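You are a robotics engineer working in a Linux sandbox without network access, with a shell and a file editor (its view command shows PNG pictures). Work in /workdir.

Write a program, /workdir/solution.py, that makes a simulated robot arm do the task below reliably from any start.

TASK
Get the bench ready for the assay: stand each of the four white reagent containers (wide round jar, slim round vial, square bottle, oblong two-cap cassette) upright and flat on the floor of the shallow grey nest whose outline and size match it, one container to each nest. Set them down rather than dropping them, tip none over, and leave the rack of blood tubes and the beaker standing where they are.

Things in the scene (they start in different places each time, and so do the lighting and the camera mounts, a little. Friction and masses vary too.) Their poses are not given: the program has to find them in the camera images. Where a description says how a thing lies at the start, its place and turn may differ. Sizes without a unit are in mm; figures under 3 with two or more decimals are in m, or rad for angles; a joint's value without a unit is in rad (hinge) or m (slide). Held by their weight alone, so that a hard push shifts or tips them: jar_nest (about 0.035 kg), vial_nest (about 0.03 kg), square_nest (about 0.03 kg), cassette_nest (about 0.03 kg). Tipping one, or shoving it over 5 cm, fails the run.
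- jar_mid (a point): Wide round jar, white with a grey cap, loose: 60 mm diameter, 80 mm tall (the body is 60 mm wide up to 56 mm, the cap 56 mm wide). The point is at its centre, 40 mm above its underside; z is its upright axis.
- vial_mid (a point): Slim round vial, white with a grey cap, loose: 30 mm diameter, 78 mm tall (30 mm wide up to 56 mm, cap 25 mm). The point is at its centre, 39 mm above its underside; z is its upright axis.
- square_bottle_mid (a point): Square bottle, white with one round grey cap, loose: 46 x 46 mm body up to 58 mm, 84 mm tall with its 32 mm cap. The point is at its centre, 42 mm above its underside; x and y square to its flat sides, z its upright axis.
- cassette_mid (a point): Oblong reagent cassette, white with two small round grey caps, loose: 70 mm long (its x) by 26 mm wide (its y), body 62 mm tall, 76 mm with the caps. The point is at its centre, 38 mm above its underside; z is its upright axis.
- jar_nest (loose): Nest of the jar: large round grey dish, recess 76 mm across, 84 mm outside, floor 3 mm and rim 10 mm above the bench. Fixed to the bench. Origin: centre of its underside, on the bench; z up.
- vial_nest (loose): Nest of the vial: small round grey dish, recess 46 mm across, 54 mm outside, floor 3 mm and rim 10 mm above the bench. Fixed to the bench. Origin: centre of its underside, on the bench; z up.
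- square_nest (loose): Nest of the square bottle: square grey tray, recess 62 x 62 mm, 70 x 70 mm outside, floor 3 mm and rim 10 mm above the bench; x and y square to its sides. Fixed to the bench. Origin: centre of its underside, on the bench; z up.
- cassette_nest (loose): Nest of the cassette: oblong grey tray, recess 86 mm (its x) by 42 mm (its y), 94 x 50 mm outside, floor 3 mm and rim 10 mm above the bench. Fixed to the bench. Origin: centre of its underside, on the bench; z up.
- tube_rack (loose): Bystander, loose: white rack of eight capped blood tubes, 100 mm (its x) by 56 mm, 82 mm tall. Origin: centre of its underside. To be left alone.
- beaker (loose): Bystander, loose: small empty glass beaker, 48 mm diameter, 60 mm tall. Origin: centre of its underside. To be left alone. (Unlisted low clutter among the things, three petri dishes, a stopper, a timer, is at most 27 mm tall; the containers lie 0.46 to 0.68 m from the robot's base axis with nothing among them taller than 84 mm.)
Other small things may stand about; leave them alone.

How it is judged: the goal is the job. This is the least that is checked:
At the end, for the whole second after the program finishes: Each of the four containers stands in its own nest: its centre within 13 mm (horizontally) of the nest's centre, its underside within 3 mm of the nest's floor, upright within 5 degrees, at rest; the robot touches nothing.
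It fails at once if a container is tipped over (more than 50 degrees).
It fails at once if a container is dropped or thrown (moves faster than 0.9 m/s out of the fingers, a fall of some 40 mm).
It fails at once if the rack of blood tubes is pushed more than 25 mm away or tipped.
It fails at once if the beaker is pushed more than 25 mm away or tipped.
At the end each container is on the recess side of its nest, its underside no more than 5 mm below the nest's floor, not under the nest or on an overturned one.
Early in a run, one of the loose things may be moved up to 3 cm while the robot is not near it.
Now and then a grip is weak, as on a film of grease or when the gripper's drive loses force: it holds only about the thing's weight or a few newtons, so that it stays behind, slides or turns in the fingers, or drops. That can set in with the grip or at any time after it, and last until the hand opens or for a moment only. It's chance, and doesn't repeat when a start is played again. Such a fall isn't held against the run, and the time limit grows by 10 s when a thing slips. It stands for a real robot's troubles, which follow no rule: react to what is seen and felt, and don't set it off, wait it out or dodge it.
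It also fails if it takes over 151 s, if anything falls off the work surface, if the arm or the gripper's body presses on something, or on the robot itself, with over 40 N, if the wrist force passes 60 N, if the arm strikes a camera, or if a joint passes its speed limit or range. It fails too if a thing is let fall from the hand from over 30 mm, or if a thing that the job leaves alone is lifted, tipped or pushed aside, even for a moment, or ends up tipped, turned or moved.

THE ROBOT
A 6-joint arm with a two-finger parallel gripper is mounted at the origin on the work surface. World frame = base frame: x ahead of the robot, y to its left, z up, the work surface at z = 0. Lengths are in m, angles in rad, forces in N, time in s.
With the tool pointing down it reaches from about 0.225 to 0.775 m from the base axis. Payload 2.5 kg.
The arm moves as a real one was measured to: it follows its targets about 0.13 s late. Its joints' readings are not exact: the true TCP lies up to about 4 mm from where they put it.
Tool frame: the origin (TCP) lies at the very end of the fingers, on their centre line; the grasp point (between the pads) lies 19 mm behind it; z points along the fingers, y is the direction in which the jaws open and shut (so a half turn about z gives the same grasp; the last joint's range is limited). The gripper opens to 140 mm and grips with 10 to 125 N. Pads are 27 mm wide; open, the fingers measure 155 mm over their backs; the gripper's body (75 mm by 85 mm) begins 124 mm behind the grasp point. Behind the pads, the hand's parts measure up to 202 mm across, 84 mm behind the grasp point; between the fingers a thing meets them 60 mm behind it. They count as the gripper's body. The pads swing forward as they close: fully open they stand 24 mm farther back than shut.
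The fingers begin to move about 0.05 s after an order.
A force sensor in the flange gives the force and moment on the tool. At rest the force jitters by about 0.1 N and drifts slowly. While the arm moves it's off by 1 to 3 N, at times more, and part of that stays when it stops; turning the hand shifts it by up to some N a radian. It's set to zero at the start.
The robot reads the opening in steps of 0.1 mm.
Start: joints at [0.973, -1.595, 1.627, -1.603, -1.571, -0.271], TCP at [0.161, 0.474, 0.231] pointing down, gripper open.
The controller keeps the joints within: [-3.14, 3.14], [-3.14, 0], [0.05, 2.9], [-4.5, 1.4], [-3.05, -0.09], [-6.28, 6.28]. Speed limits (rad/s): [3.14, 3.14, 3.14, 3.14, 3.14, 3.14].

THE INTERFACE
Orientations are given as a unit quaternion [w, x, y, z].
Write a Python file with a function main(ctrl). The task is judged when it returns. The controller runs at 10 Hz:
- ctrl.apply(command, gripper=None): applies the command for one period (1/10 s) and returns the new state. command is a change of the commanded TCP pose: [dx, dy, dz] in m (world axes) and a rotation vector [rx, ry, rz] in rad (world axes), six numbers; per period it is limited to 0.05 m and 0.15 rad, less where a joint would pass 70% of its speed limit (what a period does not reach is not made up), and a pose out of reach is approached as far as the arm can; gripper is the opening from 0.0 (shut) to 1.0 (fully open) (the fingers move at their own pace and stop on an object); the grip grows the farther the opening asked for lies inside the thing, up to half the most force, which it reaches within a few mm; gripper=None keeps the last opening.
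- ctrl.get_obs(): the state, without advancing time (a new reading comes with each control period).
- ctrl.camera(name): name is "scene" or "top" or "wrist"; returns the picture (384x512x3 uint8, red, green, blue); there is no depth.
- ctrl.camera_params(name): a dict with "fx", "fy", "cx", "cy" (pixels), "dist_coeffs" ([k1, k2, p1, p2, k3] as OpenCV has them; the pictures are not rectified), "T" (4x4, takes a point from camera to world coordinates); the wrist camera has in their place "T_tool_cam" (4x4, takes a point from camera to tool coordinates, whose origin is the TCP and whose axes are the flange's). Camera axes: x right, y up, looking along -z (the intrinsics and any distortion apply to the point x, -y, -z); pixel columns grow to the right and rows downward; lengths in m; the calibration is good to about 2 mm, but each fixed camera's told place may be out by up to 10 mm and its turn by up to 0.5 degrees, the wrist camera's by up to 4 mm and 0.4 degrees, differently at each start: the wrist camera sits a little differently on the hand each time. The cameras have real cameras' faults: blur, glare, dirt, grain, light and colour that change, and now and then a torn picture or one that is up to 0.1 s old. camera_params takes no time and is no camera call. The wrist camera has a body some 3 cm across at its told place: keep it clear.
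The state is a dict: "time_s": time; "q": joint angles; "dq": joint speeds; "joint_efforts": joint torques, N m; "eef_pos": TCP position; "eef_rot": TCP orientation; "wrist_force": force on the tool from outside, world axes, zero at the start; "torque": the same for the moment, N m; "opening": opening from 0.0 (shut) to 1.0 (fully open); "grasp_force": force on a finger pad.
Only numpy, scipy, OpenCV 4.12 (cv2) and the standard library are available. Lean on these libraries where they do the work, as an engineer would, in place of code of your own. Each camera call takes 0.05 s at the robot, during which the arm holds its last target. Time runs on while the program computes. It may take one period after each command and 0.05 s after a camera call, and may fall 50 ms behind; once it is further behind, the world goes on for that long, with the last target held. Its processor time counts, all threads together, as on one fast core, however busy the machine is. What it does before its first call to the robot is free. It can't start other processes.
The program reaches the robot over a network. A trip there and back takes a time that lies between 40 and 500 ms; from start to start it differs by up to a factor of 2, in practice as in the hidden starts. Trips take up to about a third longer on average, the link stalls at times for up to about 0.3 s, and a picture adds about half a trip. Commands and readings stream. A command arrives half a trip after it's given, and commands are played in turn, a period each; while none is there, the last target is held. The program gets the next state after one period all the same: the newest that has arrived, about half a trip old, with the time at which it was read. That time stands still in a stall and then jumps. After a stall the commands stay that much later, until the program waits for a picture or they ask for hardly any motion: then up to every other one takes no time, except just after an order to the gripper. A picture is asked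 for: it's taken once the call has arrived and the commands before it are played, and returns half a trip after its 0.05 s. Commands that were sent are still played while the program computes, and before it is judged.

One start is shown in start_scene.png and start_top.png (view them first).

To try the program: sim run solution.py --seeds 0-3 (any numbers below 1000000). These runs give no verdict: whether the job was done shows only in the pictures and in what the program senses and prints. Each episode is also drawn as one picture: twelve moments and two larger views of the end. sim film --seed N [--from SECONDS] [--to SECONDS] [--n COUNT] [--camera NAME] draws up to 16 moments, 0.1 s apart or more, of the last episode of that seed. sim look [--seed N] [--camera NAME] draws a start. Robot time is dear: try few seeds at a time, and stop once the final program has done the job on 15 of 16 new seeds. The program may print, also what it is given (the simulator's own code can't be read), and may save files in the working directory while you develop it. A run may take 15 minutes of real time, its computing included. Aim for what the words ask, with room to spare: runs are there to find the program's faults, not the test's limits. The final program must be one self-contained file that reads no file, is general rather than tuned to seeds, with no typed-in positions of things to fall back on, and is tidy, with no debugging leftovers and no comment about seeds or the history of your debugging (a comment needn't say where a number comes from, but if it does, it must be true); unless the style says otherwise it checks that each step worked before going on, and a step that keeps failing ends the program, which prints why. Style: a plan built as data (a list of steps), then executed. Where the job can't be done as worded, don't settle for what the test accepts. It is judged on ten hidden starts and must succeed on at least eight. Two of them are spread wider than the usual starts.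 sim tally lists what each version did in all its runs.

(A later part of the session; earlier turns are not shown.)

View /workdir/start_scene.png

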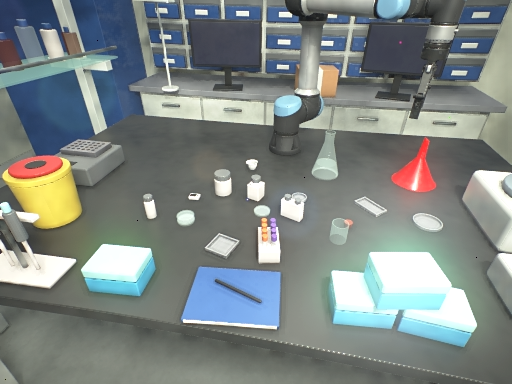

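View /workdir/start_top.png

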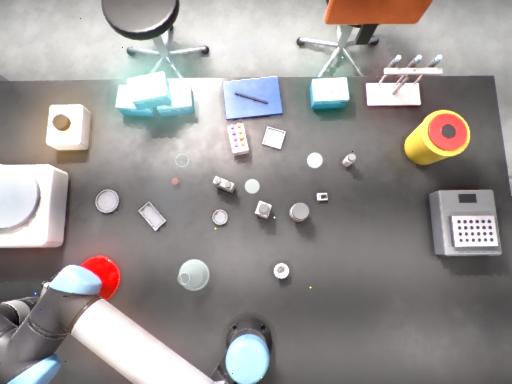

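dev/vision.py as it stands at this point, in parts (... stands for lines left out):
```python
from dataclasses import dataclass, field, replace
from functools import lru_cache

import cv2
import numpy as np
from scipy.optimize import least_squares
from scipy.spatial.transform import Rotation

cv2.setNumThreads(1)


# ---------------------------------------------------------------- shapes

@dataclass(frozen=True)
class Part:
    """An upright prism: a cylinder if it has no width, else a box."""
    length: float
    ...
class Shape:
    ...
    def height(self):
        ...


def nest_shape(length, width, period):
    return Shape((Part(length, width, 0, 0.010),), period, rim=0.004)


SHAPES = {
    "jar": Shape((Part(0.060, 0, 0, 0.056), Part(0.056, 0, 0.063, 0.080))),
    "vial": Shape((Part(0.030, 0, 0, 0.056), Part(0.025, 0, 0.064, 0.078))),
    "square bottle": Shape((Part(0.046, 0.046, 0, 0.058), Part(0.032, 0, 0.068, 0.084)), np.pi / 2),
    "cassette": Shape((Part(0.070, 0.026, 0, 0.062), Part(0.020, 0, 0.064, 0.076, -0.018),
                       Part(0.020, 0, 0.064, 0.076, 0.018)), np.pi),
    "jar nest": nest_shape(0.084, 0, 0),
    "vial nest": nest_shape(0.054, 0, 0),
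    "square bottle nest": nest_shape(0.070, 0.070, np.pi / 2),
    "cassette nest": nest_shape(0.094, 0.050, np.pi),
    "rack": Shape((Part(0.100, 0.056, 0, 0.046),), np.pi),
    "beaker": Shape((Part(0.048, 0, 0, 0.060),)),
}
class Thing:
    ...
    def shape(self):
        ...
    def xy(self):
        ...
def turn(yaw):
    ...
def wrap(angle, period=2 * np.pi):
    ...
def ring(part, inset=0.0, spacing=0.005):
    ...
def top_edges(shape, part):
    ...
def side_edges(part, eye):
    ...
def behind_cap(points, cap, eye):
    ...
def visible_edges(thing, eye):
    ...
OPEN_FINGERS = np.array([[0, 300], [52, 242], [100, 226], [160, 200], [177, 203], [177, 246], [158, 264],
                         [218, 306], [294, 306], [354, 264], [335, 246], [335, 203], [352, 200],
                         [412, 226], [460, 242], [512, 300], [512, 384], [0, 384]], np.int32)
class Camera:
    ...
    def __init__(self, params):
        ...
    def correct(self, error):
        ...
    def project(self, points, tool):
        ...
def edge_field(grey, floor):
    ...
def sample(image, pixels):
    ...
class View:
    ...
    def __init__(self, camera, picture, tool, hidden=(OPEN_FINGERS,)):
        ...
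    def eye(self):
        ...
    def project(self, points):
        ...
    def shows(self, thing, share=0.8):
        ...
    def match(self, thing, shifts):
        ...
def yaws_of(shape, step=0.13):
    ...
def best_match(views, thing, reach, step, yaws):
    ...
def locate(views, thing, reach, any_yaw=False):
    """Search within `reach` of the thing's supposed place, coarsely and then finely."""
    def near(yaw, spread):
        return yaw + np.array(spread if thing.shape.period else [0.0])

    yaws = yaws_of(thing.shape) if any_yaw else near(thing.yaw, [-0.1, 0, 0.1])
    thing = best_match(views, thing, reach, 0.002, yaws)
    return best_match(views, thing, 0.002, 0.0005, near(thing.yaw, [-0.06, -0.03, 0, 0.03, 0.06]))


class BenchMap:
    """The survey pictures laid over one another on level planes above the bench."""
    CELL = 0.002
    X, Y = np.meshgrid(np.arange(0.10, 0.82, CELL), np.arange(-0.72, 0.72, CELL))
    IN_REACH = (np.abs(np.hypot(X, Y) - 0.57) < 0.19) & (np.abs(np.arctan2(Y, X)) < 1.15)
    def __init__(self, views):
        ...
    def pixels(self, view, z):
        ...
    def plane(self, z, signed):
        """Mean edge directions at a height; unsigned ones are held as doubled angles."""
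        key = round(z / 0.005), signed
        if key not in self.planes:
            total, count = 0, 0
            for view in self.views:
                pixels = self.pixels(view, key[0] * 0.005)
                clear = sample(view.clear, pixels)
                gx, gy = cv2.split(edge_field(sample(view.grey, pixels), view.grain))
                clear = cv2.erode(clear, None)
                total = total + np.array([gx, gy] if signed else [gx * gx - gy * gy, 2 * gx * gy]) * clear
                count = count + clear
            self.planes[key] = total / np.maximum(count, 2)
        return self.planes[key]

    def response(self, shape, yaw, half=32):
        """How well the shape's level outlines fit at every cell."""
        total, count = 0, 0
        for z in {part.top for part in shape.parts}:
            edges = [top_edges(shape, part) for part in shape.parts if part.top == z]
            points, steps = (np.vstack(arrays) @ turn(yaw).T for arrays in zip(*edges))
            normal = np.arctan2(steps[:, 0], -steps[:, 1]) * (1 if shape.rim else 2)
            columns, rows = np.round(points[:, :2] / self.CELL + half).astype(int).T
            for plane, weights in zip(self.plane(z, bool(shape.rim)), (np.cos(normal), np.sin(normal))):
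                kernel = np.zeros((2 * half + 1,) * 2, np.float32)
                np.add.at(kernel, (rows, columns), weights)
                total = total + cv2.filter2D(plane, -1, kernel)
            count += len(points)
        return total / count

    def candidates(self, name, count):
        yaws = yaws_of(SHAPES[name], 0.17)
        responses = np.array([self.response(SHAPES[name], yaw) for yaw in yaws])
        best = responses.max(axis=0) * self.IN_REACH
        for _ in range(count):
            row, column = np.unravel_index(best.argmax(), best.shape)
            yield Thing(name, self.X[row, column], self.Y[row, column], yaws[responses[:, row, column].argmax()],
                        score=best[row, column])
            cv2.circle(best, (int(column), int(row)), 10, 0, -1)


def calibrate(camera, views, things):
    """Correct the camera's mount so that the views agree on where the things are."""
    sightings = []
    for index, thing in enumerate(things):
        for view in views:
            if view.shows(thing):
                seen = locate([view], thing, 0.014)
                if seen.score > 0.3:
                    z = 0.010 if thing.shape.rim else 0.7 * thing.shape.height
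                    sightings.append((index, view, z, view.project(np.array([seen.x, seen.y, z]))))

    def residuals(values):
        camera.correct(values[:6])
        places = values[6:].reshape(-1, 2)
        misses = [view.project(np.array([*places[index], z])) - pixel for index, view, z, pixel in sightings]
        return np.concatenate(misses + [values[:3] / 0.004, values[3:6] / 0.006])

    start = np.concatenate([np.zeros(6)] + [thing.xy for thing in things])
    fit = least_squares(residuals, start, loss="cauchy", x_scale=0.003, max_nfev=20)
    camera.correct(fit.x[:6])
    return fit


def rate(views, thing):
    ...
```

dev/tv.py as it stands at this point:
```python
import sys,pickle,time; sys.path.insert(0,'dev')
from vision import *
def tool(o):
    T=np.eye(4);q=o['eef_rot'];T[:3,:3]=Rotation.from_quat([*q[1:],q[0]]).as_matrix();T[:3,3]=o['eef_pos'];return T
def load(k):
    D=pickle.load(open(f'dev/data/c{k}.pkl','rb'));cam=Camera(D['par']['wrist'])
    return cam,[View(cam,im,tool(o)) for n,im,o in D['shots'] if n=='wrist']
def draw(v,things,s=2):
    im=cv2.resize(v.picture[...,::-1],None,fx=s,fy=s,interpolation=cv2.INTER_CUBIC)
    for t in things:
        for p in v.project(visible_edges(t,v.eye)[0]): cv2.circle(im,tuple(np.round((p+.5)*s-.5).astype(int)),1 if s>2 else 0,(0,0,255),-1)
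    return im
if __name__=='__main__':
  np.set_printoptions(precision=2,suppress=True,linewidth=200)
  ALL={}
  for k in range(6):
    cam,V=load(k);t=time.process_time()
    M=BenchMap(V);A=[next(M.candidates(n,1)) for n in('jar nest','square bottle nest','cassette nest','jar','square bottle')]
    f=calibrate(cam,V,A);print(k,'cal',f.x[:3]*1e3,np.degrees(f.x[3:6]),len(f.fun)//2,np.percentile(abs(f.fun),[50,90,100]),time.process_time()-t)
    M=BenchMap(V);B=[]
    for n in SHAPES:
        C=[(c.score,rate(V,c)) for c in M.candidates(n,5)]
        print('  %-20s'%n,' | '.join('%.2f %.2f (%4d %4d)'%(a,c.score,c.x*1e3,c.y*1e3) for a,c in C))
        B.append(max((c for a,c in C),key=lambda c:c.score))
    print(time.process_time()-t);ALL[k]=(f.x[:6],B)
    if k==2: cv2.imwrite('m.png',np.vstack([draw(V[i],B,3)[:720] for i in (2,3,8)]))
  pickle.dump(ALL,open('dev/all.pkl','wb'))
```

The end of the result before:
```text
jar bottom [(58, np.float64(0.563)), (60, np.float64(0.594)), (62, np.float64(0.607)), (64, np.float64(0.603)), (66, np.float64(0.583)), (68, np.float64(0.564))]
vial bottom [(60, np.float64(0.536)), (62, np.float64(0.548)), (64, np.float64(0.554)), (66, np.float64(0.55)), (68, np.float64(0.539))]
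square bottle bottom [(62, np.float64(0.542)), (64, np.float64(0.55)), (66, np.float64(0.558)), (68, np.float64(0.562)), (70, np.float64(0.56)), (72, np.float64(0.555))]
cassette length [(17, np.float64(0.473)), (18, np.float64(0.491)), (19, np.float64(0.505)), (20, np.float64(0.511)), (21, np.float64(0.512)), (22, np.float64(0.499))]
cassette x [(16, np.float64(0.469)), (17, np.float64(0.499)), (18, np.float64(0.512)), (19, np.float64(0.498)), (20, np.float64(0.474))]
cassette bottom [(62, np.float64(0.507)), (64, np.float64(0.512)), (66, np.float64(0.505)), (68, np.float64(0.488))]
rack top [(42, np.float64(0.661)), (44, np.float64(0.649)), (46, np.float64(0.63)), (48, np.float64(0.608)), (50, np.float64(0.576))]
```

```bash
cd /workdir; python3 - <<'E'
s=open('dev/vision.py').read()
s=s.replace("0.056, 0, 0.063","0.056, 0, 0.062").replace("0.100, 0.056, 0, 0.046","0.100, 0.056, 0, 0.042")
s=s.replace("yaws_of(SHAPES[name], 0.17)","yaws_of(SHAPES[name], 0.1 if SHAPES[name].rim else 0.17)").replace("int(row)), 10, 0","int(row)), 18, 0")
s=s.replace("- 0.57) < 0.19","- 0.57) < 0.21").replace("    return fit\n","").replace("dataclass, field, replace","dataclass, replace").replace("from functools import lru_cache\n","from functools import lru_cache\nfrom itertools import permutations\n")
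s=s.replace('''    def response(self''','''    def coloured(self, z):
        """Points at a height that are vividly coloured in every view: tall lab ware."""
        least, count = 255, 0
        for view in self.views:
            pixels = self.pixels(view, z)[::3, ::3]
            clear = sample(view.clear, pixels) > 0.99
            least = np.minimum(least, np.where(clear, np.ptp(sample(view.picture, pixels), axis=2), 255))
            count = count + clear
        found = (least > 60) & (count >= 2)
        return np.c_[self.X[::3, ::3][found], self.Y[::3, ::3][found], np.full(found.sum(), z + 0.025)]

    def response(self''')
open('dev/vision.py','w').write(s)
E
cat > dev/head.py <<'E'
"""Stand four reagent containers in their nests.

The wrist camera surveys the bench, and the known outlines of the things are fitted to the
pictures. The job is then written down as a list of steps and carried out. Every step checks
its result; after a fault the container's steps start over, a few times at most.
"""
E
cat > dev/ctl.py <<'E'


def identify(bench, names, known):
    """Give each name its best candidate, no two things standing in the same place."""
    rated = [rate(bench.views, candidate) for name in names for candidate in bench.candidates(name, 6)]
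    found = {}
    for thing in sorted(rated, key=lambda thing: (thing.name == "beaker", -thing.score)):
        others = [other for other in [*known, *found.values()] if other.name != thing.name + " nest"]
        if thing.score < SEEN or any(np.linalg.norm(thing.xy - other.xy) < 0.04 for other in others):
            continue
        if thing.name not in found:
            found[thing.name] = thing
        elif thing.name == "beaker" and thing.score > 0.8 * found["beaker"].score:
            found.setdefault("beaker's double", thing)
    return found


def silhouette(view_of, thing, margin):
    """The polygon, in pixels, that covers a thing and a margin round it."""
    points = np.vstack([ring(part, -margin)[0] - [0, 0, drop]
                        for part in thing.shape.parts for drop in (0, part.top - part.bottom)])
    pixels = view_of(points @ turn(thing.yaw).T + [thing.x, thing.y, thing.z])
    return cv2.convexHull(np.round(pixels).astype(np.int32))


# ---------------------------------------------------------------- the arm

class Fault(Exception):
    """A step did not work."""


def polar(radius, bearing, z):
    return np.array([radius * np.cos(bearing), radius * np.sin(bearing), z])


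def bearing_of(point):
    return np.arctan2(point[1], point[0])


class Arm:
    """Moves the tool, always pointing down; `position` and `yaw` are the commanded pose."""

    def __init__(self, ctrl):
        self.ctrl, self.state = ctrl, ctrl.get_obs()
        self.position, self.yaw = self.tool[:3, 3], bearing_of(self.tool[:3, 0])
        self.watch = None

    @property
    def tool(self):
        pose = np.eye(4)
        pose[:3, :3] = Rotation.from_quat(np.roll(self.state["eef_rot"], -1)).as_matrix()
        pose[:3, 3] = self.state["eef_pos"]
        return pose

    @property
    def force(self):
        return np.asarray(self.state["wrist_force"])

    @property
    def gap(self):
        return self.state["opening"] * FULL_GAP

    def tick(self, position=None, yaw=None, gap=None):
        position = self.position if position is None else np.asarray(position, float)
        yaw = self.yaw if yaw is None else yaw
        command = np.r_[position - self.position, 0, 0, yaw - self.yaw]
        self.position, self.yaw = position, yaw
        self.state = self.ctrl.apply(command, None if gap is None else gap / FULL_GAP)

    def still(self):
        return np.abs(self.state["dq"]).max() < 0.015

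    def settle(self):
        """Wait for the arm to arrive. If it stops short, adopt the pose it has and return False."""
        for waited in range(30):
            miss = self.tool[:3, 3] - self.position
            twist = wrap(bearing_of(self.tool[:3, 0]) - self.yaw)
            if self.still() and np.linalg.norm(miss) < 0.0006 and abs(twist) < 0.004:
                return True
            if self.still() and waited > 12:
                break
            self.tick()
        self.position, self.yaw = self.position + miss, self.yaw + twist
        return False

    def move(self, position, yaw=None, speed=0.28, gap=None):
        """Move smoothly, sweeping round the base so as to stay over the band the things lie in."""
        yaw = self.yaw if yaw is None else yaw
        goal = np.array([np.hypot(*position[:2]), bearing_of(position), position[2], yaw])
        for _ in range(2):
            start = np.array([np.hypot(*self.position[:2]), bearing_of(self.position), self.position[2], self.yaw])
            change = goal - start
            length = np.linalg.norm(change[:3] * [1, max(start[0], goal[0]), 1])
            twist = max(abs(change[3]), abs(change[3] - change[1]))
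            seconds = max(length / speed, np.sqrt(5 * length), twist / 0.9, np.sqrt(twist), 0.2)
            resting = self.force
            for phase in np.linspace(0, np.pi, int(seconds / PERIOD) + 2)[1:]:
                point = start + change * (1 - np.cos(phase)) / 2
                self.tick(polar(*point[:3]), point[3], gap)
                if np.linalg.norm(self.force - resting) > BUMP_FORCE:
                    raise Fault("the hand bumped into something")
                if self.watch:
                    self.watch()
            if self.settle():
                return
        raise Fault("the arm cannot reach its goal")

    def move_to_height(self, z, speed=0.15):
        self.move(np.r_[self.position[:2], z], speed=speed)

    def set_gap(self, gap, speed=0.2):
        """Move the fingers, and wait until they have stopped."""
        for between in np.linspace(self.gap, gap, int(abs(gap - self.gap) / speed / PERIOD) + 2)[1:]:
            self.tick(gap=between)
        for waited in range(25):
            before, time = self.gap, self.state["time_s"]
            self.tick()
            stopped = self.state["time_s"] > time and abs(self.gap - before) < 0.0003
            if abs(self.gap - gap) < 0.001 or (stopped and waited >= 3):
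                return

    def touch_down(self, lowest):
        """Creep down until the load meets something; return the height, or None at `lowest`."""
        resting = self.force[2]
        for _ in range(80):
            height = self.state["eef_pos"][2]
            if self.force[2] - resting > TOUCH_FORCE:
                self.tick(np.r_[self.position[:2], height])
                return height
            if height < lowest + 0.0003:
                break
            z = min(self.position[2], max(self.position[2] - 0.0007, height - 0.002, lowest))
            self.tick(np.r_[self.position[:2], z])
        return None

    def picture(self):
        picture = self.ctrl.camera("wrist")
        self.state = self.ctrl.get_obs()
        return picture


# ---------------------------------------------------------------- choosing a grip

def grip_width(shape, across):
    """The container's width between the jaws, the tool being turned by `across` on it."""
    body = shape.parts[0]
    return body.width if body.width and abs(np.cos(across)) > 0.5 else body.length


def clearance(obstacles, xy, yaw, gap):
    """The least sideways distance between the hand at gripping height and obstacle points."""
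    local = np.abs((obstacles - [*xy, 0]) @ turn(yaw))
    half_x = np.interp(local[:, 2], [0.06, 0.09, 0.13], [0.014, 0.020, 0.038])
    half_y = np.interp(local[:, 2], [0.06, 0.09, 0.13], [0.010, 0.020, 0.040]) + gap / 2
    dx, dy = local[:, 0] - half_x, local[:, 1] - half_y
    distance = np.hypot(np.maximum(dx, 0), np.maximum(dy, 0)) + np.minimum(np.maximum(dx, dy), 0)
    return distance.min(initial=1.0)


def best_yaw(obstacles, thing, across, gap, present):
    """The tool yaw over a thing that leaves most room for least turning, with its cost."""
    period = thing.shape.period or np.pi / 12
    first = thing.yaw + across if thing.shape.period else present
    yaws = first + period * np.arange(-round(4 * np.pi / period), round(4 * np.pi / period))
    yaws = yaws[np.abs(yaws - bearing_of(thing.xy)) < WRIST_RANGE]
    rooms = np.array([clearance(obstacles, thing.xy, yaw, gap) for yaw in yaws])
    costs = np.maximum(0.025 - rooms, 0) + 0.002 * np.abs(yaws - present)
    return costs.min(), yaws[costs.argmin()], rooms[costs.argmin()]


# ---------------------------------------------------------------- the steps

class Job:
    """What is known about the bench and the hand, and the steps that a plan is made of."""

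    def __init__(self, ctrl):
        self.arm = Arm(ctrl)
        self.camera = Camera(ctrl.camera_params("wrist"))
        self.things = {}
        self.lab_ware = np.empty((0, 3))
        self.across = 0.0
        self.width = 0.0
        self.origin = None
        self.load = None

    def say(self, text):
        print(f"{self.arm.state['time_s']:6.1f} s  {text}")

    def view(self):
        return View(self.camera, self.arm.picture(), self.arm.tool)

    def obstacles(self, without):
        """Points round the tops of all that is tall enough to meet the fingers."""
        points = [self.lab_ware]
        for thing in self.things.values():
            if thing.name != without and not thing.shape.rim:
                outline = ring(thing.shape.parts[0])[0] @ turn(thing.yaw).T + [thing.x, thing.y, 0]
                outline[:, 2] = TALLEST
                points.append(outline)
        return np.vstack(points)

    def refresh_neighbours(self, view, centre):
        """Update the tall things near a place, in case one has been moved."""
        for key, thing in self.things.items():
            if (key != centre.name.removesuffix(" nest") and not thing.shape.rim
                    and np.linalg.norm(thing.xy - centre.xy) < 0.17 and view.shows(thing, 0.7)):
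                seen = locate([view], thing, NUDGE)
                if seen.score > max(SURE, locate([view], thing, 0.004).score + 0.1):
                    self.things[key] = seen

    def held(self):
        """The container in the hand, placed in the world."""
        tool, (offset, across) = self.arm.tool, self.load[1:]
        x, y, z = tool[:3, :3] @ offset + tool[:3, 3]
        return Thing(self.load[0], x, y, self.arm.yaw - across, z)

    def survey(self, names):
        """Look over the bench from all survey stations and find the named things."""
        arm = self.arm
        arm.move(np.r_[arm.position[:2], SURVEY_HEIGHT], gap=FULL_GAP)
        stations = sorted(SURVEY_STATIONS, key=lambda _: 0)
        views = [self.view()]
        for radius, bearing, twist in stations:
            arm.move(polar(radius, np.radians(bearing), SURVEY_HEIGHT), np.radians(bearing + twist))
            views.append(self.view())
        if not self.things:
            rough = BenchMap(views)
            calibrate(self.camera, views, [next(rough.candidates(name, 1)) for name in LANDMARKS])
        bench = BenchMap(views)
        self.lab_ware = np.vstack([bench.coloured(z) for z in (0.04, 0.08, 0.12)])
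        known = [thing for thing in self.things.values() if thing.name not in names]
        found = identify(bench, names, known)
        self.things.update(found)
        missing = [name for name in names if name not in found]
        if missing:
            raise Fault("not found on the bench: " + ", ".join(missing))

    def choose_grip(self, name):
        """The turn of the tool on the container, and the yaw, that suit both it and its nest."""
        thing, nest, obstacles = self.things[name], self.things[name + " nest"], self.obstacles(name)
        options = []
        for across in (0.0, np.pi / 2) if thing.shape.period == np.pi else (0.0,):
            gap = grip_width(thing.shape, across) + 2 * FINGER_PLAY
            cost, yaw, room = best_yaw(obstacles, thing, across, gap, self.arm.yaw)
            cost += best_yaw(obstacles, nest, across, gap, yaw)[0] + 0.01 * across
            options.append((cost, across, yaw, room))
        return min(options)[1:]

    def find(self, name):
        """Hover over the container with the hand turned for the grip, and fix its place."""
        arm = self.arm
        for back in (0.0, 0.07, -0.03):
            _, yaw, _ = self.choose_grip(name)
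            thing = self.things[name]
            arm.move(vantage(thing, yaw, back), yaw, gap=FULL_GAP)
            arm.set_gap(FULL_GAP)
            view = self.view()
            seen = locate([view], thing, NUDGE, any_yaw=True)
            self.say(f"{seen} {(seen.xy - thing.xy) * 1e3}")
            if seen.score > (SEEN if np.linalg.norm(seen.xy - thing.xy) < 0.005 else SURE):
                self.things[name] = seen
                self.refresh_neighbours(view, seen)
                return
        self.survey([name])
        raise Fault(f"the {name} was not where it was expected")

    def grasp(self, name):
        arm, thing = self.arm, self.things[name]
        self.across, yaw, room = self.choose_grip(name)
        self.width = grip_width(thing.shape, self.across)
        play = FINGER_PLAY + min(room - 0.004, 0)
        if play < 0.004:
            raise Fault(f"no room for the fingers round the {name}")
        gap = self.width + 2 * play
        arm.move(np.r_[thing.xy, HOVER_HEIGHT], yaw, gap=gap)
        arm.set_gap(gap)
        arm.move_to_height(thing.z + GRIP_HEIGHT, speed=0.1)
        arm.set_gap(self.width - 0.010, speed=0.05)
        self.say(f"room {room:.3f} gap {arm.gap:.4f} force {arm.state['grasp_force']:.1f} {arm.force}")
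        if abs(arm.gap - self.width) > 0.004:
            raise Fault(f"the fingers did not close on the {name}")
        self.origin = arm.position, arm.yaw
        self.load = name, np.array([0, 0, GRIP_HEIGHT]), arm.yaw - thing.yaw
        arm.picture()

    def check_grip(self):
        if self.arm.gap < self.width - 0.006:
            raise Fault("the container slipped from the fingers")

    def lift(self, name):
        self.arm.watch = self.check_grip
        self.arm.move_to_height(HOVER_HEIGHT)
        self.arm.picture()

    def carry(self, name):
        """Bring the container over its nest, finding the nest afresh just before."""
        arm, key = self.arm, name + " nest"
        gap = self.width + 2 * FINGER_PLAY
        for back in (0.06, 0.09, 0.04):
            nest = self.things[key]
            _, yaw, _ = best_yaw(self.obstacles(name), nest, self.across, gap, arm.yaw)
            arm.move(vantage(nest, yaw, back), yaw)
            picture, tool = arm.picture(), arm.tool
            hidden = BELOW_FINGERTIPS, silhouette(lambda points: self.camera.project(points, tool), self.held(), 0.004)
            view = View(self.camera, picture, tool, hidden)
            seen = locate([view], nest, NUDGE, any_yaw=True)
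            self.say(f"{seen} {(seen.xy - nest.xy) * 1e3}")
            if seen.score > (SEEN if np.linalg.norm(seen.xy - nest.xy) < 0.005 else SURE):
                break
        else:
            raise Fault(f"the {key} was not where it was expected")
        self.things[key] = seen
        self.refresh_neighbours(view, seen)
        _, yaw, _ = best_yaw(self.obstacles(name), seen, self.across, gap, arm.yaw)
        arm.move(np.r_[seen.xy, HOVER_HEIGHT], yaw)
        arm.picture()

    def set_down(self, name):
        arm = self.arm
        seated = NEST_FLOOR + GRIP_HEIGHT
        arm.move_to_height(seated + 0.010, speed=0.1)
        height = arm.touch_down(seated - 0.005)
        self.say(f"touch {height} {arm.force}")
        self.things[name] = replace(self.held(), z=NEST_FLOOR)

    def release(self, name):
        arm = self.arm
        arm.watch = self.load = None
        arm.set_gap(self.width + 2 * 0.009, speed=0.05)
        arm.move_to_height(HOVER_HEIGHT)

    def confirm(self, name):
        self.arm.set_gap(FULL_GAP)
        seen = locate([self.view()], self.things[name], 0.02)
        self.say(f"{seen} {(seen.xy - self.things[name + ' nest'].xy) * 1e3}")

    def recover(self, name):
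        self.arm.watch = self.load = None
        self.arm.set_gap(self.width + 0.02)
        self.arm.move_to_height(HOVER_HEIGHT)


def vantage(thing, yaw, back):
    """Where to hover to see a thing `back` ahead of the fingers, kept within the arm's band."""
    xy = thing.xy - back * turn(yaw)[:2, 0]
    return polar(np.clip(np.hypot(*xy), 0.40, 0.76), bearing_of(xy), HOVER_HEIGHT)


# ---------------------------------------------------------------- the plan

@dataclass(frozen=True)
class Step:
    action: str
    container: str


def make_plan(things, start):
    """The steps for all containers, in the order that needs least travel between them."""
    def travel(order):
        stops = [start] + [things[name + " nest"].xy for name in order]
        return sum(np.linalg.norm(things[name].xy - stop) for name, stop in zip(order, stops))

    return [Step(action, name) for name in min(permutations(CONTAINERS), key=travel) for action in ACTIONS]


def execute(job, plan):
    faults = dict.fromkeys(CONTAINERS, 0)
    index = 0
    while index < len(plan):
        step = plan[index]
        try:
            getattr(job, step.action)(step.container)
            index += 1
        except Fault as fault:
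            job.say(f"{step.action} {step.container}: {fault}")
            faults[step.container] += 1
            job.recover(step.container)
            if faults[step.container] == TRIES:
                raise Fault(f"the {step.container} failed {TRIES} times") from fault
            index = plan.index(Step(ACTIONS[0], step.container))


def main(ctrl):
    job = Job(ctrl)
    try:
        job.survey(list(SHAPES))
        for thing in job.things.values(): job.say(thing)
        execute(job, make_plan(job.things, job.arm.position[:2]))
        job.say("all four containers stand in their nests")
    except Fault as fault:
        job.say(f"stopped: {fault}")
E
cat > dev/const.py <<'E'
CONTAINERS = ("jar", "vial", "square bottle", "cassette")
ACTIONS = ("find", "grasp", "lift", "carry", "set_down", "release", "confirm")
TRIES = 4

PERIOD = 0.1
FULL_GAP = 0.140
FINGER_PLAY = 0.012     # between each pad and the container on the way down
WRIST_RANGE = 4.2       # of the tool's yaw either side of straight outwards
BUMP_FORCE = 18.0
TOUCH_FORCE = 3.0

NEST_FLOOR = 0.003
TALLEST = 0.084
GRIP_HEIGHT = 0.033     # fingertips over the container's underside: above the low clutter
HOVER_HEIGHT = 0.140
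SURVEY_HEIGHT = 0.230

# Radius, bearing (degrees) and the hand's twist from straight outwards (degrees).
SURVEY_STATIONS = ((0.49, 48, 0), (0.49, 24, 0), (0.49, 0, 0), (0.49, -24, 0), (0.49, -48, 0),
                   (0.57, -42, 90), (0.65, -32, 175), (0.65, 0, 175), (0.65, 32, 175))
LANDMARKS = ("jar", "square bottle", "jar nest", "square bottle nest", "cassette nest")
NUDGE = 0.038           # how far from its last known place a thing is looked for
SEEN = 0.25             # outline score that confirms a thing
SURE = 0.40             # outline score that is believed when a thing seems to have moved
BELOW_FINGERTIPS = np.array([[0, 192], [512, 192], [512, 384], [0, 384]], np.int32)
E
cat > dev/wrap.py <<'E'

_main = main
def main(ctrl):
    import pickle, os, traceback, time
    np.set_printoptions(precision=2, suppress=True, legacy='1.25')
    D={'par':{'wrist':ctrl.camera_params('wrist')},'shots':[],'log':[],'cmd':[],'say':[]}
    class C:
        def apply(s,c,g=None):
            o=ctrl.apply(c,g);D['log'].append(o);D['cmd'].append((c,g));return o
        def camera(s,n):
            im=ctrl.camera(n);D['shots'].append((n,im,ctrl.get_obs()));return im
        def __getattr__(s,n): return getattr(ctrl,n)
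    jobs=[];i0=Job.__init__
    def ini(s,c): i0(s,c);jobs.append(s)
    Job.__init__=ini
    Thing.__repr__=lambda t:'%s(%.1f %.1f %.0fdeg z%.0f s%.2f)'%(t.name,t.x*1e3,t.y*1e3,np.degrees(t.yaw),t.z*1e3,t.score)
    try: _main(C())
    except Exception: traceback.print_exc(); print(traceback.format_exc())
    D['mount']=jobs[0].camera.mount;D['things']={k:(t.name,t.x,t.y,t.yaw,t.z,t.score) for k,t in jobs[0].things.items()}
    f='dev/runs/r%d.pkl'%(os.getpid()*1000+int(time.time()*1e3)%1000) if 0 else 'dev/runs/r%s.pkl'%('%x'%(abs(hash(D['shots'][0][1].tobytes()))%65536))
    pickle.dump(D,open(f,'wb'));print(f)
E
mkdir -p dev/runs; python3 - <<'E'
v=open('/workdir/dev/vision.py').read()
r=lambda n:open(f'/workdir/dev/{n}.py').read()
s=r('head')+v.replace("cv2.setNumThreads(1)\n","cv2.setNumThreads(1)\n\n"+r('const'))+r('ctl')
open('/workdir/solution.py','w').write(s)
E
cat > dev/go.sh <<'E'
cd /workdir; cat solution.py dev/wrap.py > dev/dbg.py; sim run dev/dbg.py --seeds $1
E
sh dev/go.sh 0
```

```text
seed 0: ran (25.28 s, 6.33 s of it while the program computed)
  peaks (forces smoothed over 0.04 s; joint_speed as a share of its limit): {'wrist_N': 1.24, 'joint_speed': 0.4}
  printed:
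      17.6 s  stopped: not found on the bench: rack
    dev/runs/r3bd3.pkl
seed 0 drawn, picture: /workdir/pics/film_7_0.png
1 run
```

```bash
cd /workdir; cp dev/runs/r3bd3.pkl dev/data/c6.pkl; cat > dev/tv.py <<'E'
import sys,pickle,time,glob; sys.path.insert(0,'/workdir')
from solution import *
def tool(o):
    T=np.eye(4);q=o['eef_rot'];T[:3,:3]=Rotation.from_quat([*q[1:],q[0]]).as_matrix();T[:3,3]=o['eef_pos'];return T
def load(f):
    D=pickle.load(open(f,'rb'));cam=Camera(D['par']['wrist'])
    return cam,[View(cam,im,tool(o)) for n,im,o in D['shots'] if n=='wrist'],D
def draw(v,things,s=2):
    im=cv2.resize(v.picture[...,::-1],None,fx=s,fy=s,interpolation=cv2.INTER_CUBIC)
    for t in things:
        for p in v.project(visible_edges(t,v.eye)[0]): cv2.circle(im,tuple(np.round((p+.5)*s-.5).astype(int)),1 if s>2 else 0,(0,0,255),-1)
    return im
if __name__=='__main__':
  np.set_printoptions(precision=2,suppress=True,linewidth=200)
  for f in sys.argv[1:]:
    cam,V,D=load(f);V=V[:10];t=time.process_time()
    M=BenchMap(V);calibrate(cam,V,[next(M.candidates(n,1)) for n in LANDMARKS])
    M=BenchMap(V);print(f)
    for n in SHAPES:
        C=[(c.score,rate(V,c)) for c in M.candidates(n,6)]
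        print('  %-20s'%n,' | '.join('%.2f %.2f (%4d %4d)'%(a,c.score,c.x*1e3,c.y*1e3) for a,c in C))
    print(time.process_time()-t)
E
python3 dev/tv.py dev/data/c6.pkl; python3 -c "
import sys;sys.path.insert(0,'dev')
from tv import *
c,V,D=load('dev/data/c6.pkl');cv2.imwrite('m.png',np.vstack([np.hstack([v.picture[:260,:,::-1] for v in V[i:i+3]]) for i in (1,4,7)]))"
```

View /workdir/m.png

```text
dev/data/c6.pkl
  jar                  0.32 0.58 ( 673  -18) | 0.15 0.11 ( 449   40) | 0.15 0.24 ( 551  262) | 0.12 0.21 ( 444  439) | 0.10 0.10 ( 314 -621) | 0.08 0.08 ( 770   45)
  vial                 0.22 0.50 ( 394 -235) | 0.15 0.27 ( 554 -352) | 0.15 0.11 ( 449   27) | 0.13 0.27 ( 540  256) | 0.12 0.29 ( 546 -309) | 0.12 0.19 ( 453  432)
  square bottle        0.22 0.42 ( 448  443) | 0.17 0.12 ( 454   38) | 0.17 0.22 ( 544 -345) | 0.15 0.05 ( 348 -619) | 0.15 0.27 ( 543  261) | 0.13 0.17 ( 680   -9)
  cassette             0.25 0.51 ( 551 -331) | 0.15 0.16 ( 405  622) | 0.12 0.22 ( 558 -366) | 0.12 0.11 ( 372  623) | 0.12 0.17 ( 430  622) | 0.11 0.06 ( 330 -605)
  jar nest             0.46 0.52 ( 543   21) | 0.11 -0.03 ( 632  119) | 0.10 -0.05 ( 461  422) | 0.10 -0.00 ( 666 -124) | 0.10 -0.03 ( 462  355) | 0.09 -0.05 ( 653   80)
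  vial nest            0.47 0.56 ( 542 -235) | 0.34 0.35 ( 438   40) | 0.19 0.24 ( 623 -298) | 0.16 0.06 ( 653   96) | 0.15 0.04 ( 611  110) | 0.14 0.09 ( 455  341)
  square bottle nest   0.41 0.44 ( 447  351) | 0.24 0.17 ( 617   98) | 0.15 0.15 ( 642   89) | 0.14 -0.00 ( 470  416) | 0.13 0.09 ( 646  158) | 0.13 0.07 ( 474  348)
  cassette nest        0.45 0.53 ( 632  103) | 0.21 0.14 ( 456  339) | 0.21 0.18 ( 658   94) | 0.18 0.15 ( 601  114) | 0.17 0.15 ( 648  147) | 0.15 0.04 ( 615   59)
  rack                 0.21 0.20 ( 337 -646) | 0.21 0.12 ( 364 -637) | 0.18 0.00 ( 316 -702) | 0.17 0.13 ( 358 -590) | 0.16 0.36 ( 625  102) | 0.15 0.10 ( 421  611)
  beaker               0.41 0.66 ( 549  256) | 0.41 0.32 ( 453   36) | 0.19 0.11 ( 316 -630) | 0.18 0.31 ( 544 -208) | 0.18 0.24 ( 666  -17) | 0.17 0.12 ( 445   71)
6.285691526000001
```

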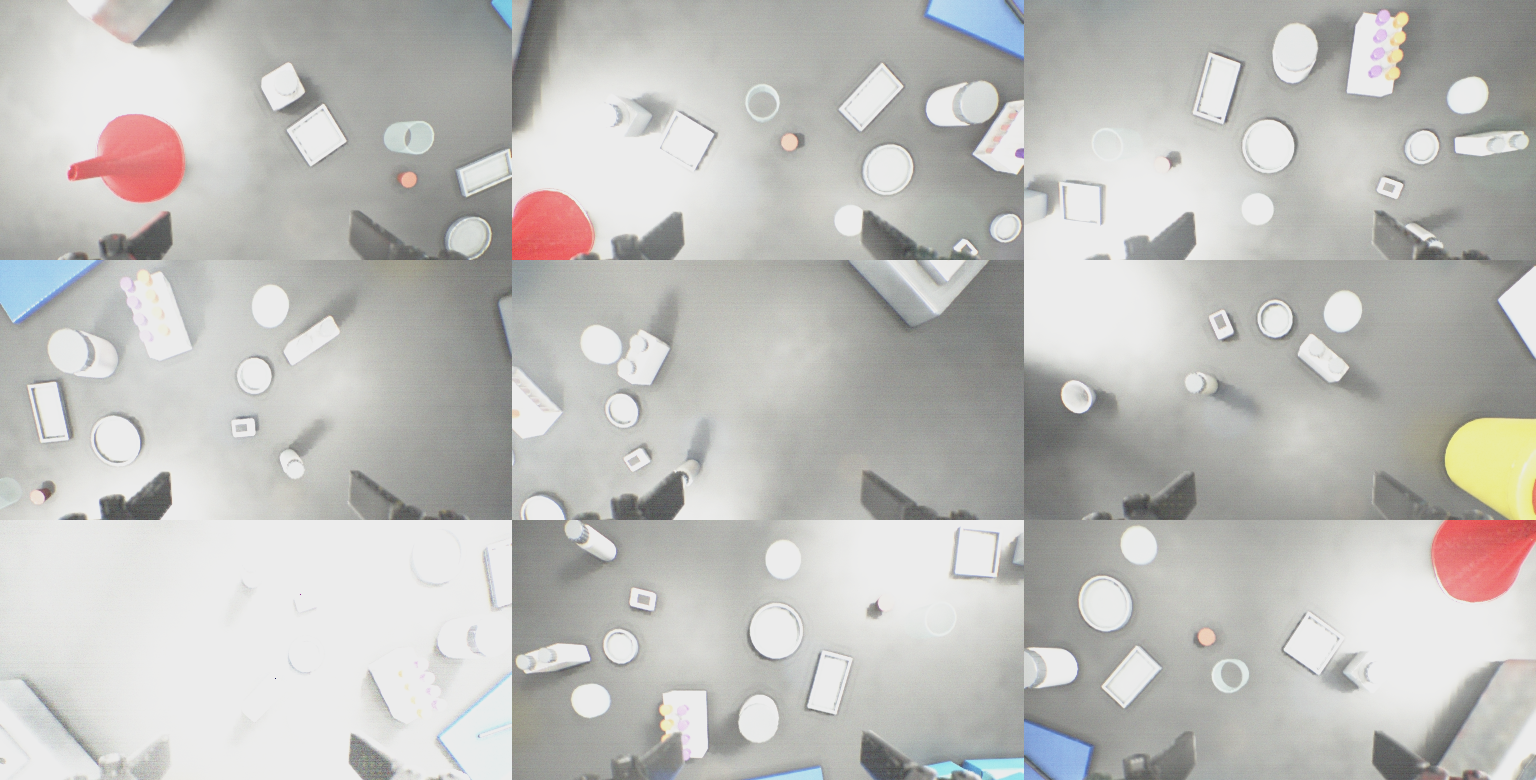

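```bash
cd /workdir; python3 - <<'E'
s=open('solution.py').read()
s=s.replace('''        for z in {part.top for part in shape.parts}:
            edges = [top_edges(shape, part) for part in shape.parts if part.top == z]
''','''        levels = {part.top: [top_edges(shape, other) for other in shape.parts if other.top == part.top]
                  for part in shape.parts}
        if not shape.rim:
            levels[0.0] = [ring(shape.parts[0])]
        for z, edges in levels.items():
''').replace("np.maximum(count, 2)","np.maximum(count, 3.5)")
s=s.replace("0.1 if SHAPES[name].rim else 0.17)","0.1 if SHAPES[name].parts[0].length > 0.06 else 0.17)")
open('solution.py','w').write(s)
E
for k in 0 1 2 3 4 5 6; do python3 dev/tv.py dev/data/c$k.pkl > /tmp/o$k & done; wait; cat /tmp/o[0-6] | cut -c1-150
python3 - <<'E'
import sys;sys.path.insert(0,'dev')
from tv import *
import solution
for k,xy in((3,(.702,.002)),(5,(.688,.003)),(6,(.674,-.139))):
  c,V,D=load(f'dev/data/c{k}.pkl');M=BenchMap(V);calibrate(c,V,[next(M.candidates(n,1)) for n in LANDMARKS])
  for h in (36,38,40,42,44):
    SHAPES['rack']=Shape((Part(.1,.056,0,h/1e3),),np.pi);print(h,round(rate(V,Thing('rack',*xy,0 if k<6 else -.12)).score,3),end='; ')
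  print()
E
```

```text
dev/data/c0.pkl
  jar                  0.32 0.55 ( 669  -17) | 0.16 0.18 ( 541 -238) | 0.13 0.18 ( 450  435) | 0.11 0.12 ( 622 -302) | 0.09 0.15 ( 541  256) | 0.09 0.
  vial                 0.14 0.41 ( 392 -234) | 0.13 0.20 ( 543 -309) | 0.10 0.12 ( 538  251) | 0.10 0.14 ( 677   -2) | 0.10 0.16 ( 439  453) | 0.09 0.
  square bottle        0.18 0.39 ( 446  441) | 0.13 0.16 ( 551  252) | 0.12 0.12 ( 543 -233) | 0.11 0.11 ( 436  361) | 0.11 0.12 ( 648   85) | 0.10 0.
  cassette             0.24 0.42 ( 549 -329) | 0.11 0.07 ( 441  316) | 0.10 0.15 ( 655 -152) | 0.10 0.17 ( 552 -364) | 0.10 0.15 ( 684 -127) | 0.10 0.
  jar nest             0.30 0.25 ( 540   21) | 0.12 -0.05 ( 618   90) | 0.10 -0.03 ( 663 -124) | 0.09 -0.03 ( 459  421) | 0.08 -0.04 ( 461  353) | 0.0
  vial nest            0.44 0.49 ( 540 -234) | 0.19 0.22 ( 621 -297) | 0.18 0.22 ( 544  256) | 0.17 0.06 ( 650   95) | 0.16 0.32 ( 437   40) | 0.16 0.
  square bottle nest   0.37 0.39 ( 445  350) | 0.24 0.16 ( 615   97) | 0.13 0.06 ( 648   86) | 0.13 0.06 ( 640  159) | 0.13 -0.00 ( 456  416) | 0.12 0
  cassette nest        0.46 0.52 ( 630  103) | 0.20 0.11 ( 454  337) | 0.19 0.17 ( 656   94) | 0.18 0.16 ( 604  112) | 0.16 0.09 ( 642  147) | 0.16 0.
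  rack                 0.26 0.50 ( 672 -138) | 0.23 0.30 ( 632   97) | 0.13 0.15 ( 621   20) | 0.13 0.17 ( 746  -48) | 0.12 0.19 ( 451  364) | 0.12 0.
  beaker               0.29 0.47 ( 548  254) | 0.23 0.35 ( 543 -234) | 0.17 0.26 ( 662  -14) | 0.15 0.29 ( 619 -295) | 0.13 0.25 ( 437  443) | 0.11 0.
9.680208244000001
dev/data/c1.pkl
  jar                  0.36 0.62 ( 587  152) | 0.18 0.28 ( 523 -366) | 0.17 0.24 ( 334 -403) | 0.16 0.17 ( 602 -293) | 0.16 0.24 ( 570  303) | 0.15 0.
  vial                 0.32 0.57 ( 481 -192) | 0.19 0.34 ( 556  294) | 0.18 0.32 ( 683 -132) | 0.15 0.26 ( 338 -407) | 0.14 0.25 ( 530 -244) | 0.13 0.
  square bottle        0.36 0.55 ( 341 -404) | 0.22 0.24 ( 561  290) | 0.16 0.25 ( 488   60) | 0.15 0.22 ( 521 -361) | 0.13 0.18 ( 494  -23) | 0.12 0.
  cassette             0.29 0.56 ( 692 -152) | 0.14 0.23 ( 695  -43) | 0.14 0.23 ( 489 -175) | 0.13 0.24 ( 710  -11) | 0.13 0.18 ( 531 -191) | 0.12 0.
  jar nest             0.32 0.61 ( 561  431) | 0.11 -0.04 ( 490   90) | 0.10 -0.02 ( 539 -372) | 0.10 -0.10 ( 507 -194) | 0.09 -0.06 ( 414  106) | 0.0
  vial nest            0.59 0.64 ( 523 -369) | 0.29 0.34 ( 493  -26) | 0.27 0.31 ( 597 -292) | 0.21 0.12 ( 565  299) | 0.18 0.07 ( 482   76) | 0.14 0.
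  square bottle nest   0.61 0.66 ( 481   76) | 0.21 0.15 ( 316  346) | 0.20 0.08 ( 416   89) | 0.16 0.11 ( 486  102) | 0.15 0.03 ( 468   11) | 0.15 0.
  cassette nest        0.35 0.60 ( 301  350) | 0.30 0.22 ( 473   90) | 0.18 0.07 ( 428   98) | 0.17 0.06 ( 501   61) | 0.17 0.15 ( 326  362) | 0.17 0.
  rack                 0.32 0.61 ( 705  -28) | 0.20 0.35 ( 488   88) | 0.17 0.21 ( 736  -20) | 0.16 0.21 ( 308  352) | 0.16 0.29 ( 490   53) | 0.15 0.
  beaker               0.55 0.70 ( 565  300) | 0.28 0.40 ( 521 -367) | 0.23 0.36 ( 581  150) | 0.22 0.36 ( 339 -404) | 0.20 0.36 ( 595 -292) | 0.19 0.
10.195452605
dev/data/c2.pkl
  jar                  0.29 0.62 ( 550  -46) | 0.18 0.26 ( 350 -344) | 0.16 0.22 ( 541 -447) | 0.15 0.26 ( 575 -271) | 0.13 0.21 ( 462    5) | 0.13 0.
  vial                 0.31 0.57 ( 377  271) | 0.17 0.25 ( 503 -275) | 0.15 0.24 ( 364 -338) | 0.14 0.28 ( 540 -455) | 0.13 0.21 ( 687  157) | 0.12 0.
  square bottle        0.30 0.57 ( 541 -450) | 0.15 0.19 ( 698  187) | 0.15 0.17 ( 594  255) | 0.15 0.17 ( 356 -347) | 0.13 0.14 ( 646 -152) | 0.13 0.
  cassette             0.28 0.42 ( 686  175) | 0.14 0.26 ( 682   39) | 0.14 0.17 ( 686  139) | 0.14 0.15 ( 502 -459) | 0.13 0.12 ( 765   37) | 0.13 0.
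  jar nest             0.59 0.64 ( 527   93) | 0.13 -0.06 ( 678 -167) | 0.11 -0.01 ( 509  312) | 0.10 -0.06 ( 657 -199) | 0.10 0.00 ( 730 -171) | 0.09
  vial nest            0.59 0.65 ( 346 -340) | 0.27 0.33 ( 453    1) | 0.26 0.30 ( 581 -271) | 0.18 0.35 ( 595  288) | 0.18 0.01 ( 669 -187) | 0.17 0.
  square bottle nest   0.56 0.65 ( 525  321) | 0.26 0.19 ( 648 -158) | 0.19 0.08 ( 570  370) | 0.17 0.08 ( 711 -137) | 0.17 0.08 ( 661 -192) | 0.16 0.
  cassette nest        0.60 0.64 ( 662 -166) | 0.32 0.24 ( 510  320) | 0.25 0.22 ( 652 -141) | 0.24 0.15 ( 707 -156) | 0.23 0.19 ( 671 -191) | 0.19 0.
  rack                 0.31 0.61 ( 690   24) | 0.25 0.36 ( 657 -173) | 0.20 0.27 ( 544 -480) | 0.19 0.40 ( 663  -27) | 0.16 0.33 ( 511  325) | 0.14 0.
  beaker               0.34 0.61 ( 592  256) | 0.29 0.40 ( 350 -348) | 0.22 0.32 ( 540 -451) | 0.21 0.41 ( 465    0) | 0.20 0.40 ( 579 -270) | 0.17 0.
9.991878895000001
dev/data/c3.pkl
  jar                  0.36 0.56 ( 431 -369) | 0.18 0.27 ( 543 -294) | 0.15 0.29 ( 634   89) | 0.15 0.19 ( 453  168) | 0.14 0.27 ( 653 -101) | 0.13 0.
  vial                 0.20 0.41 ( 316  365) | 0.14 0.27 ( 462 -479) | 0.13 0.23 ( 555  239) | 0.13 0.29 ( 440 -448) | 0.13 0.18 ( 445 -377) | 0.12 0.
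  square bottle        0.31 0.55 ( 657 -109) | 0.18 0.20 ( 564  242) | 0.14 0.21 ( 540 -289) | 0.13 0.24 ( 404  295) | 0.13 0.18 ( 457  175) | 0.12 0.
  cassette             0.29 0.51 ( 450 -465) | 0.16 0.24 ( 409  293) | 0.14 0.22 ( 688   16) | 0.13 0.24 ( 334  360) | 0.12 0.20 ( 470 -493) | 0.11 0.
  jar nest             0.57 0.66 ( 647  107) | 0.11 -0.07 ( 417  284) | 0.10 -0.03 ( 619 -210) | 0.09 -0.09 ( 732   -8) | 0.09 -0.04 ( 535 -156) | 0.0
  vial nest            0.56 0.62 ( 449  168) | 0.29 0.36 ( 544 -289) | 0.28 0.29 ( 470  -11) | 0.19 0.14 ( 566  242) | 0.16 -0.00 ( 410  263) | 0.16 0
  square bottle nest   0.59 0.64 ( 602 -204) | 0.27 0.22 ( 405  298) | 0.23 0.10 ( 544 -170) | 0.17 0.12 ( 344  271) | 0.16 0.08 ( 655 -244) | 0.16 0.
  cassette nest        0.54 0.67 ( 401  283) | 0.30 0.20 ( 603 -220) | 0.23 0.21 ( 412  257) | 0.21 0.17 ( 389  310) | 0.21 0.19 ( 601 -188) | 0.20 0.
  rack                 0.34 0.72 ( 703    2) | 0.22 0.37 ( 403  282) | 0.18 0.23 ( 734    3) | 0.16 0.31 ( 593 -205) | 0.13 0.21 ( 679 -124) | 0.13 0.
  beaker               0.45 0.63 ( 564  242) | 0.26 0.55 ( 540 -291) | 0.21 0.33 ( 455  175) | 0.19 0.41 ( 481  -10) | 0.19 0.36 ( 655 -111) | 0.17 0.
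10.09653308
dev/data/c4.pkl
  jar                  0.39 0.63 ( 555 -372) | 0.18 0.30 ( 459 -400) | 0.16 0.36 ( 564 -275) | 0.14 0.19 ( 499   25) | 0.13 0.26 ( 648  -20) | 0.13 0.
  vial                 0.26 0.57 ( 331  349) | 0.20 0.36 ( 459 -101) | 0.16 0.27 ( 420 -119) | 0.13 0.29 ( 517 -190) | 0.13 0.25 ( 454 -403) | 0.12 0.
  square bottle        0.32 0.58 ( 457 -398) | 0.15 0.16 ( 566 -369) | 0.13 0.23 ( 507  233) | 0.13 0.21 ( 431 -123) | 0.11 0.19 ( 502   27) | 0.11 0.
  cassette             0.31 0.54 ( 439 -110) | 0.17 0.23 ( 694   -9) | 0.13 0.21 ( 665  -35) | 0.13 0.23 ( 407 -127) | 0.12 0.17 ( 517 -170) | 0.12 0.
  jar nest             0.64 0.65 ( 578 -268) | 0.12 -0.07 ( 491  427) | 0.12 -0.00 ( 241  529) | 0.11 -0.01 ( 524  238) | 0.10 -0.08 ( 468 -176) | 0.0
  vial nest            0.53 0.66 ( 374  246) | 0.27 0.35 ( 497   30) | 0.23 0.22 ( 710 -193) | 0.17 0.11 ( 584 -270) | 0.15 -0.00 ( 484  449) | 0.14 -
  square bottle nest   0.56 0.68 ( 508  234) | 0.30 0.18 ( 493  446) | 0.16 -0.03 ( 581 -261) | 0.16 0.08 ( 563  271) | 0.16 0.04 ( 478  412) | 0.16 0
  cassette nest        0.56 0.61 ( 479  439) | 0.28 0.23 ( 523  230) | 0.23 0.23 ( 469  416) | 0.22 0.18 ( 491  464) | 0.20 0.09 ( 438  459) | 0.19 0.
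  rack                 0.38 0.67 ( 677  -22) | 0.20 0.28 ( 704  -24) | 0.20 0.30 ( 477  434) | 0.17 0.25 ( 440 -421) | 0.16 0.30 ( 671  -79) | 0.14 0.
  beaker               0.25 0.58 ( 601  302) | 0.24 0.36 ( 457 -398) | 0.23 0.31 ( 382  248) | 0.23 0.40 ( 554 -366) | 0.20 0.48 ( 504   27) | 0.16 0.
10.154880279
dev/data/c5.pkl
  jar                  0.38 0.61 ( 452 -260) | 0.15 0.19 ( 600 -279) | 0.14 0.20 ( 495  429) | 0.13 0.19 ( 530  228) | 0.13 0.25 ( 621 -133) | 0.12 0.
  vial                 0.33 0.65 ( 569   73) | 0.18 0.30 ( 402 -360) | 0.17 0.27 ( 412 -402) | 0.14 0.24 ( 500  424) | 0.13 0.22 ( 537 -201) | 0.13 0.
  square bottle        0.30 0.56 ( 498  422) | 0.15 0.20 ( 555  310) | 0.13 0.20 ( 395 -371) | 0.13 0.22 ( 527  236) | 0.13 0.20 ( 454 -256) | 0.12 0.
  cassette             0.35 0.52 ( 406 -381) | 0.16 0.23 ( 673   16) | 0.16 0.28 ( 578   52) | 0.14 0.23 ( 410 -416) | 0.13 0.13 ( 719   24) | 0.13 0.
  jar nest             0.64 0.65 ( 628 -150) | 0.12 -0.02 ( 550  219) | 0.10 -0.09 ( 566 -184) | 0.10 -0.06 ( 374 -157) | 0.09 -0.08 ( 295  588) | 0.0
  vial nest            0.50 0.63 ( 659  297) | 0.25 0.29 ( 605 -274) | 0.25 0.29 ( 440   40) | 0.21 -0.03 ( 395 -127) | 0.18 -0.01 ( 399 -170) | 0.16 
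  square bottle nest   0.52 0.60 ( 533  221) | 0.28 0.13 ( 406 -135) | 0.18 0.08 ( 342 -160) | 0.16 0.04 ( 409 -176) | 0.15 0.01 ( 558 -168) | 0.15 0.
  cassette nest        0.52 0.63 ( 397 -148) | 0.27 0.17 ( 526  235) | 0.22 0.20 ( 399 -175) | 0.19 0.16 ( 351 -152) | 0.19 0.17 ( 395 -123) | 0.17 0.
  rack                 0.32 0.69 ( 689    3) | 0.24 0.31 ( 401 -156) | 0.14 0.28 ( 716    7) | 0.13 0.27 ( 523  220) | 0.13 0.27 ( 695   62) | 0.13 0.
  beaker               0.38 0.58 ( 560  308) | 0.21 0.38 ( 498  421) | 0.20 0.37 ( 455   36) | 0.20 0.33 ( 603 -274) | 0.20 0.34 ( 448 -255) | 0.19 0.
10.21421235
dev/data/c6.pkl
  jar                  0.32 0.58 ( 673  -18) | 0.14 0.24 ( 543 -239) | 0.13 0.24 ( 551  262) | 0.12 0.21 ( 444  439) | 0.10 0.11 ( 435   43) | 0.09 0.
  vial                 0.23 0.50 ( 394 -235) | 0.14 0.29 ( 546 -309) | 0.13 0.27 ( 554 -352) | 0.12 0.19 ( 453  432) | 0.11 0.15 ( 518  194) | 0.11 0.
  square bottle        0.21 0.42 ( 448  443) | 0.15 0.27 ( 543  261) | 0.11 0.22 ( 460  337) | 0.11 0.22 ( 544 -345) | 0.10 0.17 ( 537 -243) | 0.10 0.
  cassette             0.24 0.51 ( 551 -331) | 0.12 0.16 ( 405  622) | 0.10 0.11 ( 659 -152) | 0.10 0.24 ( 557 -366) | 0.10 0.16 ( 405 -252) | 0.10 0.
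  jar nest             0.46 0.52 ( 543   21) | 0.11 -0.03 ( 632  119) | 0.10 -0.05 ( 461  422) | 0.10 -0.00 ( 666 -124) | 0.10 -0.03 ( 462  355) | 0.0
  vial nest            0.47 0.56 ( 542 -235) | 0.31 0.35 ( 438   40) | 0.19 0.24 ( 623 -298) | 0.16 0.06 ( 653   96) | 0.15 0.04 ( 611  110) | 0.14 0.
  square bottle nest   0.41 0.44 ( 447  351) | 0.24 0.17 ( 617   98) | 0.15 0.15 ( 642   89) | 0.14 -0.00 ( 470  416) | 0.13 0.09 ( 646  158) | 0.13 0
  cassette nest        0.45 0.53 ( 632  103) | 0.21 0.14 ( 456  339) | 0.21 0.18 ( 658   94) | 0.18 0.15 ( 601  114) | 0.17 0.15 ( 648  147) | 0.15 0.
  rack                 0.25 0.35 ( 635   98) | 0.21 0.32 ( 675 -139) | 0.14 0.31 ( 461  364) | 0.11 0.21 ( 549 -318) | 0.11 0.16 ( 247  535) | 0.10 0.
  beaker               0.38 0.66 ( 549  256) | 0.21 0.40 ( 539 -234) | 0.16 0.32 ( 453   36) | 0.16 0.30 ( 666  -17) | 0.15 0.29 ( 441  444) | 0.13 0.
10.220063380000001
36 0.658; 38 0.692; 40 0.711; 42 0.716; 44 0.694; 
36 0.617; 38 0.666; 40 0.686; 42 0.699; 44 0.691; 
36 0.256; 38 0.268; 40 0.287; 42 0.307; 44 0.326;
```

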